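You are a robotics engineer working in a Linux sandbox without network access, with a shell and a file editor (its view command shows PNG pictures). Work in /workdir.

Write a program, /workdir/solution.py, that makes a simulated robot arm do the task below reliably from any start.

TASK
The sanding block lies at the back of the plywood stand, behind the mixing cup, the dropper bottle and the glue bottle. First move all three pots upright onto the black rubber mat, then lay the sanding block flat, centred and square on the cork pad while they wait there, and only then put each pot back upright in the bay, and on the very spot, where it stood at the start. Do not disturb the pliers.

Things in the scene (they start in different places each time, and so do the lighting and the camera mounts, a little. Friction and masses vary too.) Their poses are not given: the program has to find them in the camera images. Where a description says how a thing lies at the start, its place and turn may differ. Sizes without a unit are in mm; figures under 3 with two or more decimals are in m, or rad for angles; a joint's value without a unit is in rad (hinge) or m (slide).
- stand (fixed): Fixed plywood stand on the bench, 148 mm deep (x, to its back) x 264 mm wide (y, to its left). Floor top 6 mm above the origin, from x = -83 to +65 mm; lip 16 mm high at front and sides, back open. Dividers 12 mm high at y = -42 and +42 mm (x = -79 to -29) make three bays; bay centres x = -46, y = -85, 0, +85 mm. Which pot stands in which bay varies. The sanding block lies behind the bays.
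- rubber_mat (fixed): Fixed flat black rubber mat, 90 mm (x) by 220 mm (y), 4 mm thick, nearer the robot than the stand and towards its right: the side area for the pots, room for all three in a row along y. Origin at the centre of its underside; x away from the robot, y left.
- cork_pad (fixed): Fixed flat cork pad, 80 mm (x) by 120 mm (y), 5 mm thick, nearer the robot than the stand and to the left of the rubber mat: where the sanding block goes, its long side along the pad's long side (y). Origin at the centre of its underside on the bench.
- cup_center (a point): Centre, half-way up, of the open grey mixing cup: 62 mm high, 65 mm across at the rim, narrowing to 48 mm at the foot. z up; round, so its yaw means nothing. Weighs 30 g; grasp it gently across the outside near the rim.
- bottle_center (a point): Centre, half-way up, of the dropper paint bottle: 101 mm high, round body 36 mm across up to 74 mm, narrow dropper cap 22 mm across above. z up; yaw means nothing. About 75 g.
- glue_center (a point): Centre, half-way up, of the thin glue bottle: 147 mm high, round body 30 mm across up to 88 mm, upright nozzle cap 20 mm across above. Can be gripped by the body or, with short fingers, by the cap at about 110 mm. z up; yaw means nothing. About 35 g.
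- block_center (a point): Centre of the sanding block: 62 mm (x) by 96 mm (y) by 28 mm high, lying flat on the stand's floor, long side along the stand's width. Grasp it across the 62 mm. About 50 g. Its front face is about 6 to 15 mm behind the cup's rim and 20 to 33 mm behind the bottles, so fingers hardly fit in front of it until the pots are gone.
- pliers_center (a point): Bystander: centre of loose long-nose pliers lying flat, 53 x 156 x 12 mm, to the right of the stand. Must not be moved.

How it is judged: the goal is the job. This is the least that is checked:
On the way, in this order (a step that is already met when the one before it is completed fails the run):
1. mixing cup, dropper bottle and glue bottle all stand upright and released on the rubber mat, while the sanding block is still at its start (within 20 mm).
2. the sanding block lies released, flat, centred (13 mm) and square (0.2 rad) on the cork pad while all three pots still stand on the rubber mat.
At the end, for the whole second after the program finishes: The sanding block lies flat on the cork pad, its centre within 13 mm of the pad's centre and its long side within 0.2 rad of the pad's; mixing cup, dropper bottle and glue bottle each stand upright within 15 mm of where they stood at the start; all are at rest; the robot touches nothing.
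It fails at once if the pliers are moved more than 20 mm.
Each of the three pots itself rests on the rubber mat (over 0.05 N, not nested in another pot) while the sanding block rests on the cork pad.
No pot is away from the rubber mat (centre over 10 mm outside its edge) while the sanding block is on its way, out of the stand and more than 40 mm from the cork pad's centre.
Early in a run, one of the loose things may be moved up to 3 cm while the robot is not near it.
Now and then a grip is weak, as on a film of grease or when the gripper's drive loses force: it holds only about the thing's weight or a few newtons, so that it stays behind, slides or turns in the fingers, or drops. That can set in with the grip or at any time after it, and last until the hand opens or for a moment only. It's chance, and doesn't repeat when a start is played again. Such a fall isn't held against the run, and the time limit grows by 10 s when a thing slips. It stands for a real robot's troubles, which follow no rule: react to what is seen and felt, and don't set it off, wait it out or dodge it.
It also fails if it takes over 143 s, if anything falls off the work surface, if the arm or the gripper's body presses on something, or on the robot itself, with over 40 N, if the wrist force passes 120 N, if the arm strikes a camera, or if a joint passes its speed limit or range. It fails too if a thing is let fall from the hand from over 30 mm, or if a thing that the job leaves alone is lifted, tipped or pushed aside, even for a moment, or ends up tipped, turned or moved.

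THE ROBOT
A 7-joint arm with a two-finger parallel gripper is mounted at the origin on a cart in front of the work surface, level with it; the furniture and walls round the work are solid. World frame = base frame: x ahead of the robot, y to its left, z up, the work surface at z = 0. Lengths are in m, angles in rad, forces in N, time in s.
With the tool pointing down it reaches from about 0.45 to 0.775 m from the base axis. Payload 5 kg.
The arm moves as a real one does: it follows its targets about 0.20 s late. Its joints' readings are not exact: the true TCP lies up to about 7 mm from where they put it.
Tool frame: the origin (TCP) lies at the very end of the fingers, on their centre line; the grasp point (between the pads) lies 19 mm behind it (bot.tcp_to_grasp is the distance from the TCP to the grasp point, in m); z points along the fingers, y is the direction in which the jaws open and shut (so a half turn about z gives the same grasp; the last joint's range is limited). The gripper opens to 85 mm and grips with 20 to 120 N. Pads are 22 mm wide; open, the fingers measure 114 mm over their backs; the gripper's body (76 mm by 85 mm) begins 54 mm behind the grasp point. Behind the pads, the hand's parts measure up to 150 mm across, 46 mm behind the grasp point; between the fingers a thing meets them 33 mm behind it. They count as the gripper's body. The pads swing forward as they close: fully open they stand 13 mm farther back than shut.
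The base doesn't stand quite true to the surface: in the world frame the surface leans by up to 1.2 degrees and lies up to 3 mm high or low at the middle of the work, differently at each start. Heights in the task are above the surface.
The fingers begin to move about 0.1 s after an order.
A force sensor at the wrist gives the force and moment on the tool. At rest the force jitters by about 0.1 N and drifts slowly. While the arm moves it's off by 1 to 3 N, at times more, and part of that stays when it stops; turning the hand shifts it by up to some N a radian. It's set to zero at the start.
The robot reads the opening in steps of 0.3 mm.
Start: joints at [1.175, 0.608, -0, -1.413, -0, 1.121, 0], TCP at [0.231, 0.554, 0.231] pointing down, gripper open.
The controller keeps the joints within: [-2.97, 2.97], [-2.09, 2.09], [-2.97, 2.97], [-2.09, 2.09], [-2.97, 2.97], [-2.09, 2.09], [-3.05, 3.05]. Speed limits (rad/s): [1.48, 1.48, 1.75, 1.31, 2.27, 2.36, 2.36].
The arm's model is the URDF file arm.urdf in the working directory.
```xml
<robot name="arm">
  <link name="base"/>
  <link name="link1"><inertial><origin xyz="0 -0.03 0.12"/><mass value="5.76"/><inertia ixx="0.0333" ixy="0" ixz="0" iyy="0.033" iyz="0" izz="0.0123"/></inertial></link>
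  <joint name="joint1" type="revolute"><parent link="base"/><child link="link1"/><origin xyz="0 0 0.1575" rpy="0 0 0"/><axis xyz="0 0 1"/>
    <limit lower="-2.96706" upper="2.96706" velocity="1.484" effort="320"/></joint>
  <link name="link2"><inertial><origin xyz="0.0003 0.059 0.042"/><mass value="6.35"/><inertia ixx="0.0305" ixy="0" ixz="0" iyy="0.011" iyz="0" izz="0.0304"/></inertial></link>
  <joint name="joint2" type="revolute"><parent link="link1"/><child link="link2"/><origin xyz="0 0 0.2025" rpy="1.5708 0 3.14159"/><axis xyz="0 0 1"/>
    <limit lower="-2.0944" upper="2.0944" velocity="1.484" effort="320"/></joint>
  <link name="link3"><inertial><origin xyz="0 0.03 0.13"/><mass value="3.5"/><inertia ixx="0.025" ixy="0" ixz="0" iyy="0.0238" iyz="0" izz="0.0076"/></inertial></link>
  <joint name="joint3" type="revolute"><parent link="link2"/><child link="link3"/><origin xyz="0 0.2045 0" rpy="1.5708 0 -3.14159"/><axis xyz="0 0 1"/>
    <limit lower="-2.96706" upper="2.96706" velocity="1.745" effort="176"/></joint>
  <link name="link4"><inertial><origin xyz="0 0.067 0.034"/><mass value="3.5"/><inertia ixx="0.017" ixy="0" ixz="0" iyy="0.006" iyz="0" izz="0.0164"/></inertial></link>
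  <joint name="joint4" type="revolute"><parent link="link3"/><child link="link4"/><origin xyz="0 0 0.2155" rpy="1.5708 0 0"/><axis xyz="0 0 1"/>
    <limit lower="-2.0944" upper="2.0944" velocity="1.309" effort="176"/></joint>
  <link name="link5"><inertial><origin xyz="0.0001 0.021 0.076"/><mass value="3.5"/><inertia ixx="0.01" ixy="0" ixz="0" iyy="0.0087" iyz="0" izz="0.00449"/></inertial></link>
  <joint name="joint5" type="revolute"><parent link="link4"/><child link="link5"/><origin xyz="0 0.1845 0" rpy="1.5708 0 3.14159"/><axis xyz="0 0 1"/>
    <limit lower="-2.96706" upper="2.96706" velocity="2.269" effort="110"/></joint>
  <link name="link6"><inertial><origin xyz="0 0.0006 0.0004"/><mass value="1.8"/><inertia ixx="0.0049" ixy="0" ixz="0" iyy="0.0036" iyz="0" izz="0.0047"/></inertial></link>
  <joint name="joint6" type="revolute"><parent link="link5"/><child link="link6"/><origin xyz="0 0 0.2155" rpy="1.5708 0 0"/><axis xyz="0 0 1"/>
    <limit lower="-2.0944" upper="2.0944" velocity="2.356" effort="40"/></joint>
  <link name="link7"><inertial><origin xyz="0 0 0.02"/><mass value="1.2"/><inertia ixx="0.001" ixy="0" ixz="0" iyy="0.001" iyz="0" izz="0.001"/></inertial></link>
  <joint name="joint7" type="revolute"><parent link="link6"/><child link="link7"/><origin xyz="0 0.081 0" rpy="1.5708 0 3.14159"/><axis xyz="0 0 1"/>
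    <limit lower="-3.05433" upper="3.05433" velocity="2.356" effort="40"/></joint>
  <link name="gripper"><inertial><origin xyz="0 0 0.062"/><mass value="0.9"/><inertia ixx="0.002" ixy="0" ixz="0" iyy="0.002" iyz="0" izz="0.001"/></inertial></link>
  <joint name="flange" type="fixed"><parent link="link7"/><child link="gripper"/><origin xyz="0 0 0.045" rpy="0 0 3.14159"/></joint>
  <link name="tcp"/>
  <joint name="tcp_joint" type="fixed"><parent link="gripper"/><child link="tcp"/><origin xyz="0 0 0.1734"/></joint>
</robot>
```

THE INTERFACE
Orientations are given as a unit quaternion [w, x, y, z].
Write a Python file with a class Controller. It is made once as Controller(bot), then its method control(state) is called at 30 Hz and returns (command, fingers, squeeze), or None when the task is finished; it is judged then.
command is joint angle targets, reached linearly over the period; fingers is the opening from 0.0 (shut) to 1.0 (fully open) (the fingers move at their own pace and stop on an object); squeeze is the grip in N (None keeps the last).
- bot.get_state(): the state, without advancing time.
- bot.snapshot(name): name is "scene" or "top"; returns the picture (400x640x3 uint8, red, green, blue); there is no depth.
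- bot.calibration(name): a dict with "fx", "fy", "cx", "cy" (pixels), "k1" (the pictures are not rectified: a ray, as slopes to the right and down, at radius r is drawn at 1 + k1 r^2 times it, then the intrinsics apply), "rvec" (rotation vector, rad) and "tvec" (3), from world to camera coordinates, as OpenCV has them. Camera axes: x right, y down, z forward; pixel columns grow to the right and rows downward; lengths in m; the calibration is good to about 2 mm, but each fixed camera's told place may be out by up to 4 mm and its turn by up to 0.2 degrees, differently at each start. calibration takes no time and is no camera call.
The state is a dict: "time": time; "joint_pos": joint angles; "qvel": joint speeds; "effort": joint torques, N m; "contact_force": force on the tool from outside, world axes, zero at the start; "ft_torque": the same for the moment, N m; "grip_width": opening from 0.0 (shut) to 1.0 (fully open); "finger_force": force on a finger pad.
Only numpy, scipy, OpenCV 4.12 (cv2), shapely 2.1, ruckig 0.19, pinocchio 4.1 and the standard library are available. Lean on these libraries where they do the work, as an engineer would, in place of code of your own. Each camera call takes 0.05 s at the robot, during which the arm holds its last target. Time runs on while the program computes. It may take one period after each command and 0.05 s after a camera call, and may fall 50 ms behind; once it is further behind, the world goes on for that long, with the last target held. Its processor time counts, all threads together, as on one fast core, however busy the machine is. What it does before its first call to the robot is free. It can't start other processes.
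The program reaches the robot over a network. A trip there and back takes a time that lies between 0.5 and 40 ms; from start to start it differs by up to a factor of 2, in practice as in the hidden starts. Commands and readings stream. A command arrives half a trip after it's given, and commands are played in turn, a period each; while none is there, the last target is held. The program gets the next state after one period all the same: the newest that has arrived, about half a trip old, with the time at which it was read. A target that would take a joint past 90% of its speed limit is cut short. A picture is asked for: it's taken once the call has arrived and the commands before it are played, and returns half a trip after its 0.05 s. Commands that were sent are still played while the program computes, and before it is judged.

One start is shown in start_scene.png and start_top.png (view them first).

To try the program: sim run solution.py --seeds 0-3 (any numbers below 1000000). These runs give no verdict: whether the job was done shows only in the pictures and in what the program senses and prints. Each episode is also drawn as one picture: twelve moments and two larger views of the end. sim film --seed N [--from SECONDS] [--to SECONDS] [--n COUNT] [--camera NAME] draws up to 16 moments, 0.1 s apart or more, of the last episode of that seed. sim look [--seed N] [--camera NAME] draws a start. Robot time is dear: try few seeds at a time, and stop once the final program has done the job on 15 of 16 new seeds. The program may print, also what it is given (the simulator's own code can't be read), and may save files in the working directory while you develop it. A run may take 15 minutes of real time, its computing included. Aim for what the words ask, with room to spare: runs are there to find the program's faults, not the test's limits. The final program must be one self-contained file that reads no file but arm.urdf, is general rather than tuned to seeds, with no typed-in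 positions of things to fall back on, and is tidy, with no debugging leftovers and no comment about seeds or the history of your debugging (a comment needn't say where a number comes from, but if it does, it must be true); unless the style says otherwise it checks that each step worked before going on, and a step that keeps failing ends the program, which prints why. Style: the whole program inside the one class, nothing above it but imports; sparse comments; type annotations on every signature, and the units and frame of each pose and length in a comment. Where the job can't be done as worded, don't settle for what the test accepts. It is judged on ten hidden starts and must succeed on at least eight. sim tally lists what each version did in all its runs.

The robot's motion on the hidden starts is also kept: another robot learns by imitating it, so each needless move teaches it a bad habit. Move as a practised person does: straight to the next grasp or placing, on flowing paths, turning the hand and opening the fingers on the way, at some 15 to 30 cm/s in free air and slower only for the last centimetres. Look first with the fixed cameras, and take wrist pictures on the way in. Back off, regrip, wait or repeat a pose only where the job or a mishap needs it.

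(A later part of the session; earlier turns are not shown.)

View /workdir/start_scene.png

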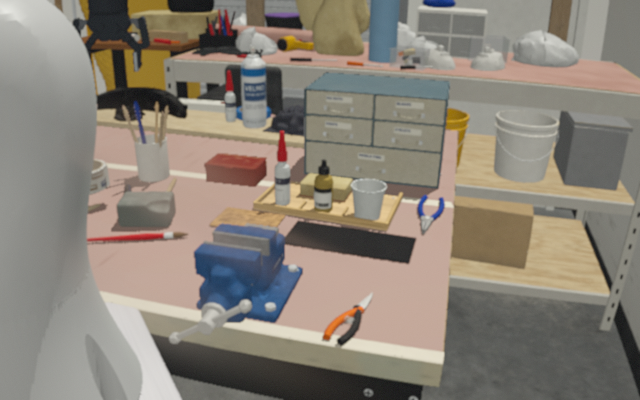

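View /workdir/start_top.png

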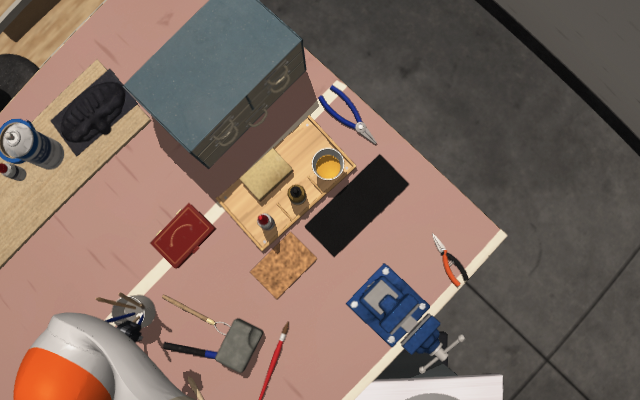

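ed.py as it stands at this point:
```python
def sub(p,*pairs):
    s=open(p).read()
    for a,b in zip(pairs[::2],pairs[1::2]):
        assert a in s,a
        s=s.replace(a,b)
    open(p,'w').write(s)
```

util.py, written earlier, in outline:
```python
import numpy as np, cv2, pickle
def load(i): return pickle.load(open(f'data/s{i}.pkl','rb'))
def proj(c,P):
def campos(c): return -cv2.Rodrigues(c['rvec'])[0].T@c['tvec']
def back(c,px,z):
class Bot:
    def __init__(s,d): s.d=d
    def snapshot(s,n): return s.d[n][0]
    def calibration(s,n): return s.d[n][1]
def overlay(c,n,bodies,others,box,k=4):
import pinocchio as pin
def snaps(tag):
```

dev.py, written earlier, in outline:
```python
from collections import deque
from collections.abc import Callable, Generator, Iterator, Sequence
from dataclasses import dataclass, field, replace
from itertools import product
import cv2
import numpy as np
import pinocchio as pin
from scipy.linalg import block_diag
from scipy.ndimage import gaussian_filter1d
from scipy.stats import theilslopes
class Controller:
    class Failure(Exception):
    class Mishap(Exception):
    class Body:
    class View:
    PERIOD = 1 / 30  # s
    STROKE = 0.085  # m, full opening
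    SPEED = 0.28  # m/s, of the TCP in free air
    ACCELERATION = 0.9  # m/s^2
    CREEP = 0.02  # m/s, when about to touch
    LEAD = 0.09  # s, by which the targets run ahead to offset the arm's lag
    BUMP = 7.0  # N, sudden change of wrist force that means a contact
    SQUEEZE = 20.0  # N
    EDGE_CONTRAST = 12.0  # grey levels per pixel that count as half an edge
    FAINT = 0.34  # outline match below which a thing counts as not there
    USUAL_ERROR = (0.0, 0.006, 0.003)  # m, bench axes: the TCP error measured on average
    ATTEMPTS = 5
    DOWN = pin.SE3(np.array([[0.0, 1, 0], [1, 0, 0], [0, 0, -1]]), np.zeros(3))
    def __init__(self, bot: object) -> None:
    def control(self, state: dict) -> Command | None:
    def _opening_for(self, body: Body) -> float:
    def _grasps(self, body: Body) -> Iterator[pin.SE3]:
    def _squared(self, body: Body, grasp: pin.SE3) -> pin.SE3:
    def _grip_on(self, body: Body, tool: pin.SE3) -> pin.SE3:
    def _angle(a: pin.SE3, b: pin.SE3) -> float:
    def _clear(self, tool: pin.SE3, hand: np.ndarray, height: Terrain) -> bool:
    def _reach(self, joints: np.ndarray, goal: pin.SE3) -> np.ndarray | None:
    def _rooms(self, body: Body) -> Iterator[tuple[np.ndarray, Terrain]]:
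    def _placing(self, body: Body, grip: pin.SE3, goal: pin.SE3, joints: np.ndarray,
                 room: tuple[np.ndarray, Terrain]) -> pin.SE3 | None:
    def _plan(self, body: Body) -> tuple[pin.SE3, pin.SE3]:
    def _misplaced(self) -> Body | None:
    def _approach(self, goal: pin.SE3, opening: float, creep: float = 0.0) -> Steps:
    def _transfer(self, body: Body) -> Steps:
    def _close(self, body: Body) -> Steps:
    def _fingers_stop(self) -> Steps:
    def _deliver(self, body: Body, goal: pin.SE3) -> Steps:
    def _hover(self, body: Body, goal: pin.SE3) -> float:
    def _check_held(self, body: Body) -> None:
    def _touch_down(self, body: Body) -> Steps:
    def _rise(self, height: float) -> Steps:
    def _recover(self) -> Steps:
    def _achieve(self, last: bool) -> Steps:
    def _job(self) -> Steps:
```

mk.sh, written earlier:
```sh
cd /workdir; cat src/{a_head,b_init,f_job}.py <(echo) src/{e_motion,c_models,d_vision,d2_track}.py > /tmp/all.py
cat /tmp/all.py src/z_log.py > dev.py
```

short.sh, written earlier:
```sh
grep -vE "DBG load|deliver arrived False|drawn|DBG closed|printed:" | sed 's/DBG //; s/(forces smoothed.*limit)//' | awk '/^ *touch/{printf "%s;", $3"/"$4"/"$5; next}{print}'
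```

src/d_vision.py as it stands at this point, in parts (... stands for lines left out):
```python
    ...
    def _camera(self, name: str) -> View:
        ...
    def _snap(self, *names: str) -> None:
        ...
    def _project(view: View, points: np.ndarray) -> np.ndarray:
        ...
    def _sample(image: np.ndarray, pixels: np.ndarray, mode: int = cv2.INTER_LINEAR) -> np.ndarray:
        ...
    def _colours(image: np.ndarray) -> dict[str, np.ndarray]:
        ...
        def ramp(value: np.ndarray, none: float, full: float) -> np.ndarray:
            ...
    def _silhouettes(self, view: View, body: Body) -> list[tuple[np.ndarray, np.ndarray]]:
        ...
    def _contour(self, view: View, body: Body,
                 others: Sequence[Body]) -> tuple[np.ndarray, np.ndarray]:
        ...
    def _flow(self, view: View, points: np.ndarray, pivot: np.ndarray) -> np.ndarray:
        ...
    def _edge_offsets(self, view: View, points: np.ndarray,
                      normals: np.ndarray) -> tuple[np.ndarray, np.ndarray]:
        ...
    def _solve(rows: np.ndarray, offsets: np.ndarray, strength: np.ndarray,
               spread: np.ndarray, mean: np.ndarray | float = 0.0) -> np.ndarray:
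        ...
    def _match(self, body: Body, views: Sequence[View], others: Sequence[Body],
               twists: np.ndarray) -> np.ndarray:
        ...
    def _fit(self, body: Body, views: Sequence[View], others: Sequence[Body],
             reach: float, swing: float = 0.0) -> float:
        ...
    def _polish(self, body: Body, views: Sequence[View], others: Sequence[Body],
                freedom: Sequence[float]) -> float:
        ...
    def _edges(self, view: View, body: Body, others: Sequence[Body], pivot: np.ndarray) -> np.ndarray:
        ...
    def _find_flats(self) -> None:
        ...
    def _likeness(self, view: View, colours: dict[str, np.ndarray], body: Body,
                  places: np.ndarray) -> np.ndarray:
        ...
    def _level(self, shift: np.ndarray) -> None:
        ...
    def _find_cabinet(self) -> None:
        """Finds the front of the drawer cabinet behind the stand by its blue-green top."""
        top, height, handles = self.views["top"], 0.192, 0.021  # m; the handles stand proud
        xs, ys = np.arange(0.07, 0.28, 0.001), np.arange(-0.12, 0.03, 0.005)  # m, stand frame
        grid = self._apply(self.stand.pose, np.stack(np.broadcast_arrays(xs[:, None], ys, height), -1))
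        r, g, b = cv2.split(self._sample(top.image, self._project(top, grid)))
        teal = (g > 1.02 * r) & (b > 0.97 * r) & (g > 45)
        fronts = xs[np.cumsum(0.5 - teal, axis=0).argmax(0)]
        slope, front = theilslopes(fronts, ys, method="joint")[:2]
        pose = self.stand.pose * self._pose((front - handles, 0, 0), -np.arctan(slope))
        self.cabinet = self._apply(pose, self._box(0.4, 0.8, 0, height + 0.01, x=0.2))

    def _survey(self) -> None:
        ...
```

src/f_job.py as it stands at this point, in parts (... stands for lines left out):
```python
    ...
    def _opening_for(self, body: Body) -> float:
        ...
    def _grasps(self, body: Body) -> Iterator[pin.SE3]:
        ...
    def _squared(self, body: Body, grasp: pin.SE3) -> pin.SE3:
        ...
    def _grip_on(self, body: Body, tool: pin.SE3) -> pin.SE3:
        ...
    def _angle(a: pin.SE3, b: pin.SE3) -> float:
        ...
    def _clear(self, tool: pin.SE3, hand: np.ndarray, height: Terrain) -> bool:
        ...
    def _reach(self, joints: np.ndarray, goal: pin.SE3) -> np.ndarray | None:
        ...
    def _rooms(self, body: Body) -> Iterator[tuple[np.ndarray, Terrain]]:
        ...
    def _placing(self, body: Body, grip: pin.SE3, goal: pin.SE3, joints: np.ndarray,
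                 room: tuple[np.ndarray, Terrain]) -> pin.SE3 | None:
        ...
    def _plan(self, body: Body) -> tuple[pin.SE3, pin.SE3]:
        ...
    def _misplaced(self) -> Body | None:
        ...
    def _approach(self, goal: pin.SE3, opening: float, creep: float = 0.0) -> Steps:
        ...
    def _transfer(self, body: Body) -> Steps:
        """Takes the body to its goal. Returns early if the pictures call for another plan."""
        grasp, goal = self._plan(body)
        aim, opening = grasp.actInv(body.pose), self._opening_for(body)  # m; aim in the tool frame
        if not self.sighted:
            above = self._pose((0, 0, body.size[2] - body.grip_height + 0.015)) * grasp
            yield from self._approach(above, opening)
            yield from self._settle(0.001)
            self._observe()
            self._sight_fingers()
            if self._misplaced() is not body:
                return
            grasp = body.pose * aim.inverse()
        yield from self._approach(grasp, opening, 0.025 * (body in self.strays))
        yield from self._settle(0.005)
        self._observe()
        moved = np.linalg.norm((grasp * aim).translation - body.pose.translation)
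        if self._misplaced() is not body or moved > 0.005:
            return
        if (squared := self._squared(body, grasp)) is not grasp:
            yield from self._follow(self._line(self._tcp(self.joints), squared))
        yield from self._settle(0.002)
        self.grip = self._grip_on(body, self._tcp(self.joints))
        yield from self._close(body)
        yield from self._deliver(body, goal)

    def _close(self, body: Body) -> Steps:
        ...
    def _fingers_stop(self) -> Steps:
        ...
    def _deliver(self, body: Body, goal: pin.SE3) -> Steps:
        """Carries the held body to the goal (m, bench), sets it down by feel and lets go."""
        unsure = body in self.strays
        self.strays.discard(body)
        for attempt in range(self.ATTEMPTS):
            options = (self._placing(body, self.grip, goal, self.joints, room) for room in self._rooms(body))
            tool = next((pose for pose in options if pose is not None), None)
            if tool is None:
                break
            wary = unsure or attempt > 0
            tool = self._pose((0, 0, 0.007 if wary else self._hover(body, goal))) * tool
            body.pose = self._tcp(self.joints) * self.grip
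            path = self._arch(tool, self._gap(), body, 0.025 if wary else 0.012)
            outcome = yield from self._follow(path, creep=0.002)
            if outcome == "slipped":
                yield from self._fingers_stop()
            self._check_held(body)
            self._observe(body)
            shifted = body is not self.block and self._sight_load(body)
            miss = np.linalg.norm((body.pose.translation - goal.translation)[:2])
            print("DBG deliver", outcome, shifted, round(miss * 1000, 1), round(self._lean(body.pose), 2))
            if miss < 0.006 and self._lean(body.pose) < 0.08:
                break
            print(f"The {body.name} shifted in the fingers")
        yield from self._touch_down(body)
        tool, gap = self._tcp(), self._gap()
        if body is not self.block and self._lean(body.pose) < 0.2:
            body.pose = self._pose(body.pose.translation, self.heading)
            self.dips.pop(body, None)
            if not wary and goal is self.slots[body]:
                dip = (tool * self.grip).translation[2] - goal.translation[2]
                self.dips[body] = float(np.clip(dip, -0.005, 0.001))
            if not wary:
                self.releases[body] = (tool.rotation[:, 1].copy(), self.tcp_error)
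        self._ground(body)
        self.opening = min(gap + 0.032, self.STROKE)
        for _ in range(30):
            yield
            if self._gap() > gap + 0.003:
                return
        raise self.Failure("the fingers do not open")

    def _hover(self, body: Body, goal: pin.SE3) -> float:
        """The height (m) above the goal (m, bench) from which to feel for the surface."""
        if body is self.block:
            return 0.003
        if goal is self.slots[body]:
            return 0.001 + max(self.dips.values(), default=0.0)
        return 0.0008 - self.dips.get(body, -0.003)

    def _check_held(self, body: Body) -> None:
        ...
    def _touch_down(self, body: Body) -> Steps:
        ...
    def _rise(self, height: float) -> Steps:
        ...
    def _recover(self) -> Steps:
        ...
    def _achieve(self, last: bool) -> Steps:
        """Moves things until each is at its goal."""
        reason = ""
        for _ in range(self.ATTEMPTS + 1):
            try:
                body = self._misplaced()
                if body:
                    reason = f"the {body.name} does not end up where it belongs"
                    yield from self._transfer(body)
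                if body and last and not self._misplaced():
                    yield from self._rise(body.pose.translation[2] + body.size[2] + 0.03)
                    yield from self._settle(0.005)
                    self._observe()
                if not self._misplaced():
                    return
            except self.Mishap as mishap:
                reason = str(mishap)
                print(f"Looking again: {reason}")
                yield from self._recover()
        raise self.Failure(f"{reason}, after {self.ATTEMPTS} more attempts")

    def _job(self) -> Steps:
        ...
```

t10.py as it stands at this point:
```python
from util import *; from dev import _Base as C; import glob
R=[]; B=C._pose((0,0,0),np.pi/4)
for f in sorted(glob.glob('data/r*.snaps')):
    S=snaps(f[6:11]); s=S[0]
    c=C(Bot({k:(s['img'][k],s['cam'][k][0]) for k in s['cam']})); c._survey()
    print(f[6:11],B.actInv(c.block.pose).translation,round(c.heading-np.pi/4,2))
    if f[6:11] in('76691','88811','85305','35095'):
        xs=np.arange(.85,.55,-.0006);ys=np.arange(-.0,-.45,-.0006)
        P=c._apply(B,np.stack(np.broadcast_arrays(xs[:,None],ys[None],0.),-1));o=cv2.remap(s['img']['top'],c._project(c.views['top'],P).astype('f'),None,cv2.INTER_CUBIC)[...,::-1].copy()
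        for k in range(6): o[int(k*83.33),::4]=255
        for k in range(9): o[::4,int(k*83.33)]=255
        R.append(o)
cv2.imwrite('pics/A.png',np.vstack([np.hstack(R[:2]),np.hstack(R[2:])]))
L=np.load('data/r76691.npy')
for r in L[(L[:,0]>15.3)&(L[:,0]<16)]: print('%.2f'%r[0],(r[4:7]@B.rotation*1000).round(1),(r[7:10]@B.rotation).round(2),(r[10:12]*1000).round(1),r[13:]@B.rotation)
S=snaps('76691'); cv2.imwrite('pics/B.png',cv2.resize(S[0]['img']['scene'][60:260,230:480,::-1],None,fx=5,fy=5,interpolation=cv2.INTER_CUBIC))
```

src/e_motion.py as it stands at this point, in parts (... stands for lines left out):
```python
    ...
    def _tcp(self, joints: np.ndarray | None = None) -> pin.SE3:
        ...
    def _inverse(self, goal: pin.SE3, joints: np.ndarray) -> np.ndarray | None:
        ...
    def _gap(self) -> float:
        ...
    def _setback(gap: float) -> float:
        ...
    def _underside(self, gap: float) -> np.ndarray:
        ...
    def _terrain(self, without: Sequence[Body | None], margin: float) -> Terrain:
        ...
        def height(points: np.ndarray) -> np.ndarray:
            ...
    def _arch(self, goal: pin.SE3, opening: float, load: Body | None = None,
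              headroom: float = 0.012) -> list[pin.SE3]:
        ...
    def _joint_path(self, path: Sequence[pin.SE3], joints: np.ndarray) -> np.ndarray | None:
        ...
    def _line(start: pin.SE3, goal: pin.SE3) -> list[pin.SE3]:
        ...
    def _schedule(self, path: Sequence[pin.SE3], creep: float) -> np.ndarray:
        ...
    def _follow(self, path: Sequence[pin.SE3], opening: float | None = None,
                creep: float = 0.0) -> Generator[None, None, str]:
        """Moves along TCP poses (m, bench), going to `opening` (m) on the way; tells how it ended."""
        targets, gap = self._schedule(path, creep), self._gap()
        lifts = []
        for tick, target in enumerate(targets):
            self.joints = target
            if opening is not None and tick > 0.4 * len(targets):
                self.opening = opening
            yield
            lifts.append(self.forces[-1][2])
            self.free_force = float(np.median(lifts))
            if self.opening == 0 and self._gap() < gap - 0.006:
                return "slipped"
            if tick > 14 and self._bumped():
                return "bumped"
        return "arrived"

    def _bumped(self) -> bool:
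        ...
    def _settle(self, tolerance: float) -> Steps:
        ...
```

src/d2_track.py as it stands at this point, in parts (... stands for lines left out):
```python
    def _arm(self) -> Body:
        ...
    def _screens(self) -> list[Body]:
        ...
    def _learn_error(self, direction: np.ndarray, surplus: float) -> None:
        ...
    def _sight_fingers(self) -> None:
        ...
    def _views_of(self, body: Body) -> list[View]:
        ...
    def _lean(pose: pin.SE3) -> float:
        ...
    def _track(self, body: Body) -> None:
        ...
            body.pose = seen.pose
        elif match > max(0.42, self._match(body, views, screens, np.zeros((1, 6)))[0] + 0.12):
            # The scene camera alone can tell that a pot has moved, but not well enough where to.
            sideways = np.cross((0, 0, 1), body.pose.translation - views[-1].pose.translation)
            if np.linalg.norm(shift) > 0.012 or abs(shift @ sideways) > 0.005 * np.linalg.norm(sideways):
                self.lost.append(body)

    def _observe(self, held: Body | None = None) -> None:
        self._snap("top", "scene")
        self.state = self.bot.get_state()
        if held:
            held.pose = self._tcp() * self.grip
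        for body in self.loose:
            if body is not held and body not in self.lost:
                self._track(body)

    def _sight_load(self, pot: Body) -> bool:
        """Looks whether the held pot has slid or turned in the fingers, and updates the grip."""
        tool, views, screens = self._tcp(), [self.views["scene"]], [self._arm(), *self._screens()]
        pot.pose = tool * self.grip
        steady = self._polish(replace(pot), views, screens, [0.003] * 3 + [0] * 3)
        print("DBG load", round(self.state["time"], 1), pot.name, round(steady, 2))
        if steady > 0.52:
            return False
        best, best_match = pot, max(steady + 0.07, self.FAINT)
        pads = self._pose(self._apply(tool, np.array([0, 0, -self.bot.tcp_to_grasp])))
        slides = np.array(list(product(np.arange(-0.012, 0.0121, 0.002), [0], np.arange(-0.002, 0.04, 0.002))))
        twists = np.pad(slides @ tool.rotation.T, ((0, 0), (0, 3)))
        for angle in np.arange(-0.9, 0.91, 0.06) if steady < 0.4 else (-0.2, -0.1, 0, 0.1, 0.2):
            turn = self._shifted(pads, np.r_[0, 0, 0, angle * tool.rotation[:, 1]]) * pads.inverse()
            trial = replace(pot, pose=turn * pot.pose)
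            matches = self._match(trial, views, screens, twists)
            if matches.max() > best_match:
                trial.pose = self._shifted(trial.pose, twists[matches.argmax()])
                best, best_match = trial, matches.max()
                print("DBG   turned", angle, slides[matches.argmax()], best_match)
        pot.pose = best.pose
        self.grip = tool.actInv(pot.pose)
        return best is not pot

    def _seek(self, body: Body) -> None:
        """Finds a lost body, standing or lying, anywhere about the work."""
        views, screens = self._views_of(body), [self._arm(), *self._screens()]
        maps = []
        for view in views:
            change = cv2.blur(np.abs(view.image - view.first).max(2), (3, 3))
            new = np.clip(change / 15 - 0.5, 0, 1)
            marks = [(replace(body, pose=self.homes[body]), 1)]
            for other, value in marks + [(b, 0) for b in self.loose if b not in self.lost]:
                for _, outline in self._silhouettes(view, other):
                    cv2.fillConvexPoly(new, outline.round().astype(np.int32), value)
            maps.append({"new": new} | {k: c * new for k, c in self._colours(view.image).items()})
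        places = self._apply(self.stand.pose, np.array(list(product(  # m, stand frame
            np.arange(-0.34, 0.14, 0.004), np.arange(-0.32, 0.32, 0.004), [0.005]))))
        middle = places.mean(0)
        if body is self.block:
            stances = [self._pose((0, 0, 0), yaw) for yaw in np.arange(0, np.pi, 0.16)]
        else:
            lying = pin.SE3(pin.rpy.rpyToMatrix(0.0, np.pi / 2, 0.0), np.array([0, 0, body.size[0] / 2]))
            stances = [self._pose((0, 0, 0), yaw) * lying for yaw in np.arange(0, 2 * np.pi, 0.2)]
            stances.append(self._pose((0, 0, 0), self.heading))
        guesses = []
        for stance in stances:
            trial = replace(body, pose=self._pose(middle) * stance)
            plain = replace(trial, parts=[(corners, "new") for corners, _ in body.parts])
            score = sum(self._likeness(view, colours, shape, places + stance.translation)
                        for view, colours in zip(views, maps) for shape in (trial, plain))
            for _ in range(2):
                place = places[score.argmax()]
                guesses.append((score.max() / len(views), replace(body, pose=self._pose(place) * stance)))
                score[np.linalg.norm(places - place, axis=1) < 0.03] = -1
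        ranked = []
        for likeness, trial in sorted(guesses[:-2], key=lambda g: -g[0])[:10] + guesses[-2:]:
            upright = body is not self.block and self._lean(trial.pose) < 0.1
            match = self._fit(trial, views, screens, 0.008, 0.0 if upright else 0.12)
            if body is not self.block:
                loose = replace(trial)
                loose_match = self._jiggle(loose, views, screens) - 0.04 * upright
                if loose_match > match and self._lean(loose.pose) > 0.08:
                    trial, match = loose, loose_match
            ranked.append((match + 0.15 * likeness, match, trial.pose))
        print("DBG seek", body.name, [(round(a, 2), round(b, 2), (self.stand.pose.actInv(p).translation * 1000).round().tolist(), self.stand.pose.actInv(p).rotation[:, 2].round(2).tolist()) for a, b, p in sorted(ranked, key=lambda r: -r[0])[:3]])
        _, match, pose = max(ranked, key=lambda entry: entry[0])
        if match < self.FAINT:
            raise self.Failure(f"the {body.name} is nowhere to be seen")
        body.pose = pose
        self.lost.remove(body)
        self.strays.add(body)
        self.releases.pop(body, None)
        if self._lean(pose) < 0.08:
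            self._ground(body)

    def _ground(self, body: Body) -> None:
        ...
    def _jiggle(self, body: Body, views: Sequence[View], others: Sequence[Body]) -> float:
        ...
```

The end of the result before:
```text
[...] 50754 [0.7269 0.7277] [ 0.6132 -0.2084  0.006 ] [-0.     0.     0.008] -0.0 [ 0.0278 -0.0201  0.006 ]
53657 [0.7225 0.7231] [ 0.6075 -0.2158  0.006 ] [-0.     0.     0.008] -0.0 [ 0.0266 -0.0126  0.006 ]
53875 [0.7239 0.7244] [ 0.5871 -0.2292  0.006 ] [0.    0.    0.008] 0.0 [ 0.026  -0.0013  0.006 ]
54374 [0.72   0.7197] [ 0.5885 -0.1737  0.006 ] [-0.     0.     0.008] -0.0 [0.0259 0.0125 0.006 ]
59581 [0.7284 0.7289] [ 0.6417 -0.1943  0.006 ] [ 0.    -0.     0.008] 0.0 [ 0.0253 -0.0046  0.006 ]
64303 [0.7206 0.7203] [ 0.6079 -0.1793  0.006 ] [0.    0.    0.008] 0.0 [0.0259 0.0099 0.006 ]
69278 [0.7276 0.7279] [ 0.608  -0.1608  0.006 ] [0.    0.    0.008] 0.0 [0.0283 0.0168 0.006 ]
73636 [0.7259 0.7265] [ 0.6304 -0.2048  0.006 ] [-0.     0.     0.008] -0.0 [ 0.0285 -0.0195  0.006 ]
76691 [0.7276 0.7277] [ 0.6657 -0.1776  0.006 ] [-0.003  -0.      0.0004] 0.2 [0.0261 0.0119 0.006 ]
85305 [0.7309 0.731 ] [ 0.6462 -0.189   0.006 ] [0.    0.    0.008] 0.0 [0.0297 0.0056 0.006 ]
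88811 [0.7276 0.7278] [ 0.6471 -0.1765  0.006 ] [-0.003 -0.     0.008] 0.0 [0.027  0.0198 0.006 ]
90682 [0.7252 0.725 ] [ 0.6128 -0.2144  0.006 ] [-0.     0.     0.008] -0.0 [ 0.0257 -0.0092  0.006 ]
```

```bash
cd /workdir; python3 - <<'E'
from ed import sub
sub('src/d_vision.py','0.192, 0.021','0.192, 0.019')
sub('src/f_job.py','''        yield from self._approach(grasp, opening, 0.025 * (body in self.strays))
''','''        squared = self._squared(body, grasp)
        creep = 0.025 if body in self.strays else 0.0 if squared is grasp else 0.008
        yield from self._approach(grasp, opening, creep)
''','(squared := self._squared(body, grasp))','squared')
E
bash mk.sh; sim run dev.py --seeds 12,0,20,21 | bash short.sh; python3 -c "
from util import *;from dev import _Base as C;B=C._pose((0,0,0),np.pi/4)
L=np.load('data/r76691.npy')
for r in L[(L[:,0]>15.3)&(L[:,0]<20)][::2]: print('%.2f'%r[0],(r[4:7]@B.rotation*1000).round(1),(r[7:10]@B.rotation).round(2),(r[10:12]*1000).round(1))"
```

```text
seed 12: ran (34.2 s, 1.12 s of it while the program computed)
  peaks : {'wrist_N': 35.02, 'joint_speed': 0.64}
    tag 76691
    track 3.0 sanding block [70] 0.54 [-0.1  3.5  0. ]
    fingers 0.51 [-1.2 -0.5]
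    track 5.8 sanding block [97] 0.53 [-0.2 -4.   0. ]
2.8/3.6/7.6;    track 8.2 mixing cup [8, 66] 0.5 [-5.5 -2.5 -0. ]
2.3/3.6/5.6;1.6/4.2/4.2;5.4/4.2/18.5;0.9/6.6/2.6;    track 27.1 mixing cup [2, 63] 0.49 [-4.6 -2.1 -0. ]
2.3/6.2/9.0;2.1/6.5/7.7;    end [4.9 5.7 3.2] [('san', [-1.3, 0.9]), ('mix', [-1.5, 1.3]), ('glu', [-0.6, 0.9]), ('dro', [-0.1, -0.0])]
    Done: the block is on the cork pad and the pots are back in their places
seed 0: ran (33.04 s, 1.19 s of it while the program computed)
  peaks : {'wrist_N': 31.8, 'joint_speed': 0.65}
    tag 88811
    track 3.2 mixing cup [0, 59] 0.42 [-0.2  0.  -0. ]
    fingers 0.49 [ 1.9 -0.2]
2.6/3.9/7.2;    track 8.1 glue bottle [0, 79] 0.5 [4.4 1.6 0. ]
    track 9.8 mixing cup [0, 100] 0.54 [-4.2 -1.9 -0. ]
3.0/3.4/11.4;2.8/3.6/4.5;4.4/5.1/7.0;1.9/6.7/2.2;    track 24.6 mixing cup [0, 101] 0.54 [-3.8 -0.9 -0. ]
2.3/6.5/7.5;0.9/6.9/2.9;    track 31.5 mixing cup [0, 70] 0.46 [3.1 1.3 0. ]
    end [4.5 2.9 3.1] [('san', [0.1, -0.1]), ('dro', [-0.3, 0.8]), ('glu', [-0.5, 0.5]), ('mix', [-0.1, -0.0])]
    Done: the block is on the cork pad and the pots are back in their places
seed 20: ran (33.17 s, 1.19 s of it while the program computed)
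  peaks : {'wrist_N': 32.97, 'joint_speed': 0.65}
    tag 80355
    fingers 0.49 [ 0.6 -1.1]
    track 4.0 glue bottle [0, 70] 0.49 [3.5 0.2 0. ]
3.7/2.7/9.9;1.4/3.5/4.5;2.8/3.1/8.1;6.5/3.0/10.6;1.9/7.1/6.9;0.2/7.5/3.1;2.3/7.1/5.0;    track 31.7 glue bottle [0, 114] 0.63 [ 2.6  1.8 -0. ]
    end [1.6 3.3 4.6] [('san', [-2.7, 0.6]), ('dro', [-1.3, 1.0]), ('mix', [2.3, 0.9]), ('glu', [-0.1, -0.1])]
    Done: the block is on the cork pad and the pots are back in their places
seed 21: ran (33.72 s, 1.28 s of it while the program computed)
  peaks : {'wrist_N': 26.7, 'joint_speed': 0.66}
    tag 52093
    fingers 0.53 [-0.8 -3.7]
1.4/4.8/5.6;    track 7.9 mixing cup [44, 98] 0.59 [ 2.7 -2.4 -0. ]
    track 9.6 mixing cup [0, 98] 0.56 [-1.6 -2.9 -0. ]
2.8/4.5/7.7;    track 11.9 mixing cup [66, 98] 0.63 [ 2.7 -2.2 -0. ]
    track 11.9 dropper bottle [65, 105] 0.64 [ 3.8 -1.2 -0. ]
3.0/4.2/5.2;3.0/6.4/2.7;2.3/5.7/6.8;    track 25.3 mixing cup [0, 99] 0.56 [-3.6 -0.9 -0. ]
1.9/5.8/4.1;0.7/6.0/2.0;    end [7.9 6.  5.1] [('san', [0.5, 0.7]), ('glu', [-0.8, 1.0]), ('dro', [-0.1, 1.0]), ('mix', [-0.1, -0.0])]
    Done: the block is on the cork pad and the pots are back in their places
4 run
15.33 [ 553.  -199.1   81.5] [-0.45 -0.47  1.24] [85.1 85. ]
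15.40 [ 570.2 -195.9   80.1] [ 0.09 -0.65  0.49] [85.1 85. ]
15.47 [ 587.5 -192.7   77.1] [0.56 0.03 0.91] [85.1 85. ]
15.53 [ 604.6 -189.5   72.3] [ 0.12 -0.56  0.89] [85.1 85. ]
15.60 [ 620.9 -186.4   65.6] [ 1.03 -0.63  1.05] [85.1 85. ]
15.67 [ 635.1 -183.5   57. ] [ 0.34 -0.39  1.87] [85.1 85. ]
15.73 [ 645.8 -181.3   47.3] [ 1.33 -0.33  0.46] [85.1 85. ]
15.80 [ 652.9 -179.8   37.5] [ 1.07 -0.1  -1.09] [85.1 85. ]
15.87 [ 657.1 -178.9   29.1] [ 0.17 -0.15 -1.07] [85.1 85. ]
15.93 [ 659.5 -178.4   22.9] [ 0.25 -0.61 -0.68] [85.1 85. ]
16.00 [ 660.8 -178.1   18.7] [ 0.66 -0.51 -0.26] [85.1 85. ]
16.07 [ 661.6 -177.9   16. ] [ 0.02 -0.55 -0.14] [85.1 85. ]
16.13 [ 662.  -177.9   14.1] [-0.12 -0.56  0.06] [85.1 85. ]
16.20 [ 662.2 -177.8   12.6] [-0.02 -0.66  0.34] [85.1 85. ]
16.27 [ 662.3 -177.8   11.2] [-0.04 -0.47  0.39] [85.1 85. ]
16.33 [ 662.4 -177.8    9.9] [ 0.05 -0.6   0.45] [85.1 85. ]
16.40 [ 662.4 -177.8    8.6] [ 0.14 -0.54  0.05] [85.1 85. ]
16.47 [ 662.4 -177.8    6.8] [-0.03 -0.58  0.07] [85.1 85. ]
16.73 [ 662.4 -177.8    6.5] [-0.17 -0.58  0.24] [85.1 85. ]
16.79 [ 662.1 -177.8    6.5] [-0.73 -0.5   0.06] [85.1 85. ]
16.86 [ 661.  -177.7    6.8] [-1.14 -0.32  0.26] [85.1 85. ]
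16.93 [ 659.  -177.6    7.4] [-0.77 -0.69  0.41] [85.1 85. ]
16.99 [ 656.5 -177.4    8.3] [-0.04 -0.44  0.06] [85.1 85. ]
17.06 [ 654.3 -177.2    9.4] [ 0.6  -1.04  1.02] [85.1 85. ]
17.12 [ 652.5 -177.    10.4] [ 0.81 -0.44  0.43] [85.1 85. ]
17.19 [ 651.3 -176.9   11. ] [ 0.88 -0.54  0.67] [85.1  0. ]
17.26 [ 650.5 -176.8   11.5] [ 0.41 -0.54  0.21] [85.1  0. ]
17.32 [ 650.1 -176.8   11.7] [ 0.95 -0.41  0.31] [83.8  0. ]
17.39 [ 649.9 -176.7   11.9] [ 0.33 -0.47  0.49] [75.  0.]
17.46 [ 649.8 -176.7   12. ] [ 0.22 -0.35  0.43] [66.  0.]
17.52 [ 649.8 -176.8   12.1] [ 0.14 -0.27  2.09] [61.3  0. ]
17.59 [ 649.8 -176.8   12.1] [ 0.95 -0.6   1.75] [61.3  0. ]
17.66 [ 649.5 -176.7   12.6] [-0.1  -0.49 -1.34] [61.3  0. ]
17.73 [ 648.8 -176.2   14.6] [ 0.1  -1.42 -1.68] [61.3  0. ]
17.79 [ 646.7 -174.2   17.8] [ 0.37 -1.48 -0.82] [61.3  0. ]
17.86 [ 642.1 -170.    21.4] [ 0.25 -1.32 -0.72] [61.3  0. ]
17.93 [ 634.8 -163.1   24.9] [ 0.73 -1.66  0.81] [61.3  0. ]
17.99 [ 624.9 -153.7   28.1] [ 1.13 -2.06  1.15] [61.3  0. ]
18.06 [ 613.3 -142.9   30.9] [ 0.24 -0.37  0.17] [61.3  0. ]
18.12 [ 600.7 -131.2   33.1] [-0.78 -0.77 -0.52] [61.3  0. ]
18.19 [ 587.5 -119.    34.8] [ 0.66 -1.24 -0.27] [61.3  0. ]
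18.26 [ 574.  -106.5   36. ] [ 0.62 -0.77  0.46] [61.3  0. ]
18.32 [560.3 -94.   36.3] [ 0.33 -0.91  0.26] [61.3  0. ]
18.39 [547.  -81.9  35.6] [-0.3   0.17  0.51] [61.3  0. ]
18.46 [535.3 -71.3  33.4] [-1.19  0.77  0.26] [61.3  0. ]
18.52 [526.3 -63.4  29.8] [-1.43  0.77  0.21] [61.3  0. ]
18.59 [520.4 -58.4  25.7] [-1.44  0.4  -0.09] [61.3  0. ]
18.66 [516.9 -55.6  21.9] [-0.84 -0.17 -1.02] [61.3  0. ]
18.73 [514.9 -54.   19. ] [-0.24  0.05 -0.42] [61.3  0. ]
18.79 [513.9 -53.2  17. ] [ 0.12 -0.56 -0.55] [61.3  0. ]
18.86 [513.4 -52.8  15.7] [ 0.03 -0.37 -0.52] [61.3  0. ]
19.12 [512.7 -52.3  14.2] [-0.13 -0.58 -0.14] [61.3  0. ]
19.18 [512.7 -52.3  14.1] [-0.16 -0.45 -0.19] [61.3  0. ]
19.25 [512.7 -52.3  13.9] [-0.02 -0.57 -0.1 ] [61.3  0. ]
19.32 [512.7 -52.3  13.6] [ 0.06 -0.55 -0.02] [61.3  0. ]
19.38 [512.7 -52.3  13.3] [ 0.04 -0.66 -0.15] [61.3  0. ]
19.45 [512.7 -52.3  12.9] [ 0.07 -0.51 -0.01] [61.3  0. ]
19.52 [512.7 -52.3  12.4] [-0.08 -0.48 -0.27] [61.3  0. ]
19.58 [512.6 -52.3  12. ] [-0.13 -0.55 -0.36] [61.3  0. ]
19.65 [512.7 -52.3  11.5] [-0.13 -0.62 -0.13] [61.3  0. ]
19.72 [512.7 -52.3  11. ] [-0.03 -0.63 -0.17] [61.3  0. ]
19.78 [512.7 -52.3  10.6] [-0.25 -0.66 -0.3 ] [61.3  0. ]
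19.85 [512.7 -52.3  10.2] [-4.69 -0.05 18.25] [61.3 85. ]
19.92 [512.7 -52.3  10.1] [-10.19   0.72  38.56] [61.3 85. ]
19.98 [512.7 -52.3  10.1] [ 1.43 -0.79 -0.57] [62.7 85. ]
```

```bash
cd /workdir; cat > scan.py <<'E'
from util import *; import glob,sys
for f in sorted(glob.glob('data/r*.npy')):
    L=np.load(f); on=False; ev=[]
    for r in L:
        if r[11]>0: on=False
        elif r[12]>16: on=True
        elif on: ev.append((round(r[0],2),round(r[12],1),round(r[10]*1000,1)))
    if ev: print(f,len(ev),np.array(ev[:5]).tolist())
E
python3 scan.py
cat > src/z_fault.py <<'E'

_Log=Controller
class Controller(_Log):
    # faults.txt: "tag carry_index start_tick duration_ticks"
    def __init__(s,bot):
        super().__init__(bot); s.n=-1; s.k=0
        s.F={l.split()[0]:list(map(int,l.split()[1:])) for l in open('faults.txt')}[s.tag]; print('FAULT',s.F)
    def _deliver(s,b,g):
        s.n+=1; s.k=0; s.g0=s._gap()
        yield from super()._deliver(b,g)
    def control(s,st):
        r=super().control(st); s.k+=1
        if r and s.n==s.F[0] and s.F[1]<=s.k<s.F[1]+s.F[2] and s.opening==0: r=(r[0],(s.g0+.003)/.085,r[2])
        return r
E
echo 'cat dev.py src/z_fault.py > fault.py' >> mk.sh; bash mk.sh
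cat > faults.txt <<'E'
88811 0 14 6
80355 0 14 6
76691 0 14 6
52093 3 22 6
E
sim run fault.py --seeds 0,20,12,21 | bash short.sh
```

```text
seed 0: ran (45.83 s, 2.96 s of it while the program computed)
  peaks : {'wrist_N': 109.05, 'joint_speed': 0.65}
    tag 88811
    FAULT [0, 14, 6]
    fingers 0.48 [ 2.  -0.1]
    bump 5.1917 [17.93399603  9.77728208 48.02542898]
      turned -0.06000000000000083 [ 0.012  0.    -0.002] 0.3535023424998823
      turned -8.881784197001252e-16 [ 0.012  0.    -0.002] 0.35550501233055476
      turned 0.059999999999999054 [ 0.012  0.    -0.002] 0.3598497000085302
      turned 0.11999999999999911 [ 0.008  0.    -0.002] 0.37080325850521223
      turned 0.17999999999999894 [ 0.008  0.    -0.002] 0.3953594579929259
    deliver bumped True 18.6 0.17
    The mixing cup shifted in the fingers
    Looking again: the mixing cup slipped out of the fingers
    seek mixing cup [(np.float32(0.78), 0.65, [-152.0, -122.0, 3.0], [0.1, 0.0, 1.0]), (np.float32(0.63), 0.5, [-118.0, -127.0, 47.0], [-0.99, 0.04, -0.15]), (np.float32(0.63), 0.5, [-116.0, -129.0, 44.0], [-0.99, 0.07, -0.11])]
7.7/4.8/4.9;    track 20.4 mixing cup [38, 100] 0.61 [ 6.3 -0.  -0. ]
    track 20.4 glue bottle [0, 79] 0.5 [ 4.3  1.6 -0. ]
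3.0/3.4/6.9;    track 24.7 mixing cup [68, 100] 0.63 [ 6.   0.1 -0. ]
2.3/3.5/6.5;4.4/5.1/4.6;2.1/6.6/9.7;    track 36.9 mixing cup [0, 99] 0.54 [-4. -1. -0.]
    track 38.7 dropper bottle [0, 83] 0.62 [-5.1 -2.  -0. ]
2.3/6.5/9.4;4.4/6.9/4.6;    track 44.3 mixing cup [0, 70] 0.47 [3.1 1.3 0. ]
    end [4.8 3.  2.9] [('san', [-0.4, -0.8]), ('dro', [-0.3, 0.7]), ('glu', [-0.6, 0.5]), ('mix', [-0.1, -0.1])]
    Done: the block is on the cork pad and the pots are back in their places
seed 20: ran (36.13 s, 1.55 s of it while the program computed)
  peaks : {'wrist_N': 103.14, 'joint_speed': 0.65}
    tag 80355
    FAULT [0, 14, 6]
    fingers 0.48 [ 0.6 -1.2]
    track 4.0 glue bottle [0, 70] 0.49 [3.2 0.2 0. ]
    bump 5.3083 [ 3.26084759  1.16684482 30.51028642]
      turned 0.17999999999999894 [0.012 0.    0.006] 0.41940895080566404
      turned 0.23999999999999877 [0.01  0.    0.012] 0.49746228208636295
    deliver bumped True 43.5 0.23
    The glue bottle shifted in the fingers
      turned -0.24000000000000066 [0.012 0.    0.002] 0.3635740937857792
      turned -0.18000000000000071 [0.01  0.    0.002] 0.4033976171770666
      turned -0.12000000000000077 [0.004 0.    0.004] 0.47133721976444637
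      turned -0.06000000000000083 [-0.002  0.     0.006] 0.5803419585920807
      turned -8.881784197001252e-16 [-0.006  0.     0.008] 0.6205160496598583
    deliver arrived True 7.5 0.0
    The glue bottle shifted in the fingers
9.3/3.1/3.8;3.0/3.4/7.3;    track 14.8 mixing cup [67, 101] 0.72 [-4.  -0.5 -0. ]
2.6/3.2/4.4;6.5/2.9/5.6;1.6/7.2/7.1;0.2/7.7/5.7;4.2/7.0/3.0;    end [1.1 3.3 4.8] [('san', [-2.0, 0.8]), ('dro', [-1.0, 0.9]), ('mix', [2.1, 1.1]), ('glu', [-0.1, -0.1])]
    Done: the block is on the cork pad and the pots are back in their places
seed 12: ran (47.88 s, 3.13 s of it while the program computed)
  peaks : {'wrist_N': 36.82, 'joint_speed': 0.66}
    tag 76691
    FAULT [0, 14, 6]
    track 3.0 sanding block [70] 0.54 [-0.1  3.5  0. ]
    fingers 0.5 [-1.2 -0.2]
    Looking again: the dropper bottle slipped out of the fingers
    track 9.3 sanding block [97] 0.52 [-0.1 -3.9  0. ]
    seek dropper bottle [(np.float32(0.71), 0.6, [-107.0, -124.0, 22.0], [-1.0, -0.08, -0.01]), (np.float32(0.7), 0.58, [-107.0, -123.0, 22.0], [-1.0, -0.08, -0.02]), (np.float32(0.68), 0.59, [-107.0, -124.0, 19.0], [-1.0, -0.08, 0.03])]
5.8/6.6/4.5;    track 21.5 mixing cup [20, 66] 0.53 [-3.  -2.1 -0. ]
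    track 21.5 dropper bottle [69, 111] 0.69 [ 1.5  3.  -0. ]
2.8/3.7/10.1;1.6/4.2/2.5;5.4/4.3/20.5;0.9/6.6/3.3;    track 40.4 mixing cup [6, 64] 0.48 [-5.7 -2.8 -0. ]
2.3/6.2/8.4;4.7/6.6/3.0;    end [4.8 5.7 2.8] [('san', [-1.1, 1.2]), ('mix', [-0.2, 1.7]), ('glu', [-0.3, 1.0]), ('dro', [-0.1, -0.1])]
    Done: the block is on the cork pad and the pots are back in their places
seed 21: stopped at 18.83 s: the force at the wrist passed 120 N (18.83 s, 0.8 s of it while the program computed)
  peaks : {'wrist_N': 128.07, 'joint_speed': 0.66}
    tag 52093
    FAULT [3, 22, 6]
    fingers 0.53 [-0.9 -4. ]
1.4/4.8/5.5;    track 7.9 mixing cup [44, 98] 0.59 [ 2.6 -2.5 -0. ]
    track 9.6 mixing cup [0, 98] 0.57 [-2.1 -2.9 -0. ]
2.8/4.5/7.6;    track 12.0 mixing cup [66, 98] 0.62 [ 2.6 -2.3 -0. ]
    track 12.0 dropper bottle [65, 105] 0.64 [ 3.8 -1.2 -0. ]
3.0/4.2/5.6;    bump 18.7417 [ 5.34081759 -2.18649439 41.74349399]
4 run
```

```bash
cd /workdir; python3 - <<'E'
from ed import sub
sub('src/e_motion.py','''if self.opening == 0 and self._gap() < gap - 0.006:''','''if self.opening == 0 and (abs(self._gap() - gap) > 0.003 or self.state["finger_force"] < force / 3):''',
'''        targets, gap = self._schedule(path, creep), self._gap()
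        lifts = []''','''        targets, lifts = self._schedule(path, creep), []
        gap, force = self._gap(), self.state["finger_force"]''')
sub('src/d2_track.py','''    def _observe(self, held: Body | None = None) -> None:
        self._snap("top", "scene")
        self.state = self.bot.get_state()
        if held:
            held.pose = self._tcp() * self.grip
        for body in self.loose:
            if body is not held and body not in self.lost:''','''    def _observe(self) -> None:
        self._snap("top", "scene")
        self.state = self.bot.get_state()
        for body in self.loose:
            if body not in self.lost:''','''(self, pot: Body) -> bool:
        """Looks whether the held pot has slid or turned in the fingers, and updates the grip."""
''','''(self, pot: Body) -> None:
        """Looks whether the held pot has slid or turned in the fingers, and updates the grip."""
        self._snap("scene")
        self.state = self.bot.get_state()
''','            return False\n','            return\n','        return best is not pot\n','','np.arange(-0.012, 0.0121, 0.002), [0]','np.arange(-0.016, 0.0161, 0.002), [0]','0.04 * upright','0.06 * upright')
sub('src/f_job.py','''            self._observe(body)
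            shifted = body is not self.block and self._sight_load(body)
''','''            if body is not self.block:
                self._sight_load(body)
            body.pose = self._tcp(self.joints) * self.grip
''','outcome, shifted,','outcome,','''            if miss < 0.006 and''','''            if miss < 0.005 and''',
'0.007 if wary else self._hover(body, goal)','self._hover(body, goal, wary)','goal: pin.SE3) -> float:','goal: pin.SE3, wary: bool) -> float:','''            return 0.003
''','''            return 0.016 if wary else 0.002
        if wary:
            return 0.007
''','return 0.001 + max(self.dips.values(), default=0.0)','return 0.0007 + max(self.dips.values(), default=0.0)','0.0008 - self','0.0005 - self',
'''        for _ in range(30):
            yield
            if self._gap() > gap + 0.003:
                return
''','''        yield
        self._observe()
        for _ in range(30):
            if self._gap() > gap + 0.002:
                return
            yield
''','''        yield from self._settle(0.005)
        self._observe()
        moved''','''        yield from self._settle(0.01)
        self._observe()
        moved''')
sub('src/z_fault.py',"        r=super().control(st); s.k+=1","""        if s.F[3] and s.n==s.F[0] and s.F[1]<=s.k<s.F[1]+s.F[2]+7 and s.opening==0 and st['grip_width']*.085>s.g0-.001:
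            st=dict(st,grip_width=s.g0/.085,finger_force=21.)
        r=super().control(st); s.k+=1""")
E
sed -i 's/deliver arrived False/deliver arrived 0.0/' short.sh; bash mk.sh
cat > faults.txt <<'E'
88811 5 16 10 1
80355 0 16 12 1
76691 4 18 8 1
52093 3 22 6 0
35095 0 0 40 1
54374 3 0 30 1
50754 4 12 10 0
90682 3 28 10 1
E
sim run fault.py --seeds 0,20,12,21,8,11,13,15 | bash short.sh | grep -v "track.*0\.[5-7][0-9]* \[ *-\?[0-6]\."
```

```text
seed 0: stopped at 25.41 s: the force at the wrist passed 120 N (25.41 s, 1.1 s of it while the program computed)
  peaks : {'wrist_N': 120.14, 'joint_speed': 0.65}
    tag 88811
    FAULT [5, 16, 10, 1]
    fingers 0.48 [ 2.  -0.1]
    bump 25.2167 [1.03703571e+00 1.32058836e-02 2.10860436e+01]
      turned -0.12000000000000077 [0.002 0.    0.01 ] 0.4127525018185985
      turned -0.06000000000000083 [-0.002  0.     0.01 ] 0.48211491107940674
    deliver bumped 22.7 0.06
    The glue bottle shifted in the fingers
seed 20: ran (34.99 s, 1.57 s of it while the program computed)
  peaks : {'wrist_N': 67.1, 'joint_speed': 0.65}
    tag 80355
    FAULT [0, 16, 12, 1]
    fingers 0.49 [ 0.6 -1.2]
    bump 5.2917 [-0.0328018  -2.12024912 19.04086483]
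      turned -0.18000000000000071 [-0.002  0.    -0.002] 0.36864507765997023
      turned -0.12000000000000077 [-0.008  0.    -0.002] 0.3716398560174621
      turned -8.881784197001252e-16 [-0.012  0.    -0.002] 0.3786624492985187
      turned 0.059999999999999054 [-0.016  0.    -0.002] 0.40921405792236326
    deliver bumped 23.6 0.06
    The glue bottle shifted in the fingers
      turned -0.18000000000000071 [0.014 0.    0.004] 0.3428306579589844
      turned 0.11999999999999911 [0.014 0.    0.006] 0.45299874877929686
    deliver slipped 44.1 0.18
    The glue bottle shifted in the fingers
      turned -0.18000000000000071 [0.016 0.    0.012] 0.43991627202969846
      turned -0.12000000000000077 [0.01  0.    0.014] 0.48326668649349575
      turned -0.06000000000000083 [0.004 0.    0.014] 0.562249378093238
    deliver slipped 41.0 0.12
    The glue bottle shifted in the fingers
2.6/3.1/12.8;5.6/2.8/8.3;1.4/7.2/5.0;0.2/7.6/6.5;4.0/7.0/5.8;    track 32.6 glue bottle [0, 70] 0.54 [ 7.  2. -0.]
    end [1.2 3.3 4.8] [('san', [-2.1, 0.7]), ('dro', [-1.3, 1.0]), ('mix', [2.1, 0.8]), ('glu', [-0.0, 0.0])]
    Done: the block is on the cork pad and the pots are back in their places
seed 12: ran (35.2 s, 1.39 s of it while the program computed)
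  peaks : {'wrist_N': 53.32, 'joint_speed': 0.64}
    tag 76691
    FAULT [4, 18, 8, 1]
    fingers 0.51 [-1.2 -0.5]
4.2/4.2/3.3;    bump 22.35 [ 3.80267563 -0.24117452 31.02923823]
      turned -8.881784197001252e-16 [-0.01   0.     0.006] 0.3489160170921913
      turned 0.059999999999999054 [-0.012  0.     0.006] 0.36723693536252394
    deliver bumped 13.3 0.06
    The mixing cup shifted in the fingers
7.5/7.0/3.1;    track 26.4 mixing cup [67, 65] 0.48 [-0.  -5.6 -0. ]
1.9/6.3/5.4;    track 28.6 mixing cup [0, 65] 0.39 [-13.7  -4.7  -0. ]
    track 28.6 glue bottle [0, 67] 0.48 [2.5 1.7 0. ]
1.6/6.5/7.2;    end [5.  5.8 3.2] [('san', [0.3, 1.1]), ('mix', [0.0, -5.5]), ('glu', [-0.8, 0.9]), ('dro', [-0.0, 0.0])]
    Done: the block is on the cork pad and the pots are back in their places
seed 21: ran (37.52 s, 1.72 s of it while the program computed)
  peaks : {'wrist_N': 85.07, 'joint_speed': 0.66}
    tag 52093
    FAULT [3, 22, 6, 0]
    fingers 0.53 [-0.8 -3.5]
2.8/4.2/5.0;    deliver slipped 8.8 0.0
    The sanding block shifted in the fingers
    deliver slipped 1.9 0.0
0.0/28.6/21.3;    track 20.5 sanding block [70] 0.46 [ -0.1 -16.5  -0. ]
1.6/5.7/6.8;0.5/6.0/3.6;    end [8.1 6.  4.9] [('san', [0.5, 0.9]), ('glu', [-0.7, 1.1]), ('dro', [0.2, 1.0]), ('mix', [-0.0, 0.0])]
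    Done: the block is on the cork pad and the pots are back in their places
seed 8: ran (45.63 s, 3.48 s of it while the program computed)
  peaks : {'wrist_N': 43.01, 'joint_speed': 0.67}
    tag 35095
    FAULT [0, 0, 40, 1]
    fingers 0.47 [-0.3 -1.6]
    bump 5.0583 [5.68338479 4.7324198  1.22733345]
      turned 0.2999999999999988 [0.016 0.    0.01 ] 0.4064443568990688
    deliver bumped 90.8 0.3
    The glue bottle shifted in the fingers
      turned -0.12000000000000077 [-0.012  0.     0.01 ] 0.3762764489951254
      turned -0.06000000000000083 [-0.016  0.     0.012] 0.3896884271654032
      turned 0.17999999999999894 [-0.002  0.     0.02 ] 0.49112023247612846
    deliver slipped 108.7 0.48
    The glue bottle shifted in the fingers
      turned 0.5399999999999986 [0.004 0.    0.036] 0.35313234831157486
      turned 0.5999999999999986 [0.002 0.    0.038] 0.36038860744900175
      turned 0.7799999999999984 [-0.008  0.     0.028] 0.36276200888813404
      turned 0.8399999999999984 [-0.01   0.     0.036] 0.38170966549196106
    deliver slipped 171.8 1.32
    The glue bottle shifted in the fingers
      turned 0.059999999999999054 [-0.004  0.     0.01 ] 0.4238188894171464
    deliver slipped 171.8 1.38
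    The glue bottle shifted in the fingers
    Looking again: the glue bottle slipped out of the fingers
    seek glue bottle [(np.float32(0.84), 0.64, [-103.0, -89.0, 19.0], [-0.0, -1.0, 0.0]), (np.float32(0.8), 0.64, [-103.0, -89.0, 19.0], [-0.0, -1.0, 0.0]), (np.float32(0.76), 0.64, [-103.0, -89.0, 19.0], [-0.0, -1.0, 0.0])]
    bump 19.1083 [-2.45024758  1.81377112 23.52697671]
      turned 0 [0.008 0.    0.008] 0.6204242403545077
    deliver bumped 0.5 0.0
4.2/4.3/23.6;0.2/7.2/4.9;1.4/7.0/2.1;4.2/6.8/10.3;    end [2.5 4.1 5. ] [('san', [-1.9, 1.0]), ('mix', [-1.2, 1.1]), ('dro', [-0.7, 0.6]), ('glu', [-0.0, 0.0])]
    Done: the block is on the cork pad and the pots are back in their places
seed 11: stopped at 17.16 s: the force at the wrist passed 120 N (17.16 s, 0.68 s of it while the program computed)
  peaks : {'wrist_N': 125.16, 'joint_speed': 0.56}
    tag 54374
    FAULT [3, 0, 30, 1]
    fingers 0.51 [-3.6 -1.1]
2.8/3.0/14.3;    bump 17.0833 [64.53116219 46.20567714 45.19761621]
    deliver bumped 148.5 0.02
    The sanding block shifted in the fingers
seed 13: ran (29.0 s, 2.97 s of it while the program computed)
  peaks : {'wrist_N': 23.53, 'joint_speed': 0.62}
    tag 50754
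    FAULT [4, 12, 10, 0]
    track 3.0 sanding block [54] 0.49 [-0.   3.8  0. ]
    fingers 0.52 [-0.7 -1.8]
    Looking again: the dropper bottle slipped out of the fingers
    seek dropper bottle [(np.float32(0.71), 0.57, [123.0, -72.0, 21.0], [0.28, 0.96, -0.01]), (np.float32(0.68), 0.57, [124.0, -72.0, 20.0], [0.26, 0.97, 0.0]), (np.float32(0.68), 0.57, [124.0, -72.0, 21.0], [0.26, 0.97, -0.0])]
    Stopped: the hand has no room to move the dropper bottle
seed 15: ran (36.14 s, 1.47 s of it while the program computed)
  peaks : {'wrist_N': 35.24, 'joint_speed': 0.63}
    tag 90682
    FAULT [3, 28, 10, 1]
    track 3.1 sanding block [70] 0.49 [0.2 3.4 0. ]
    fingers 0.55 [-0.7 -2.7]
    track 8.2 glue bottle [0, 78] 0.46 [5.3 1.5 0. ]
2.6/2.5/12.0;2.3/2.6/8.0;    bump 18.15 [ 2.93023857 -3.32891787 27.94546482]
    deliver bumped 1.8 0.0
3.3/5.2/13.0;1.6/7.6/8.2;1.9/7.5/8.0;    track 30.0 glue bottle [0, 73] 0.47 [7.4 3.3 0. ]
0.2/8.1/2.8;    end [3.5 5.1 5.7] [('san', [-0.8, 0.1]), ('dro', [-0.3, 0.9]), ('glu', [-1.1, 0.9]), ('mix', [-0.0, 0.0])]
    Done: the block is on the cork pad and the pots are back in their places
8 run
```

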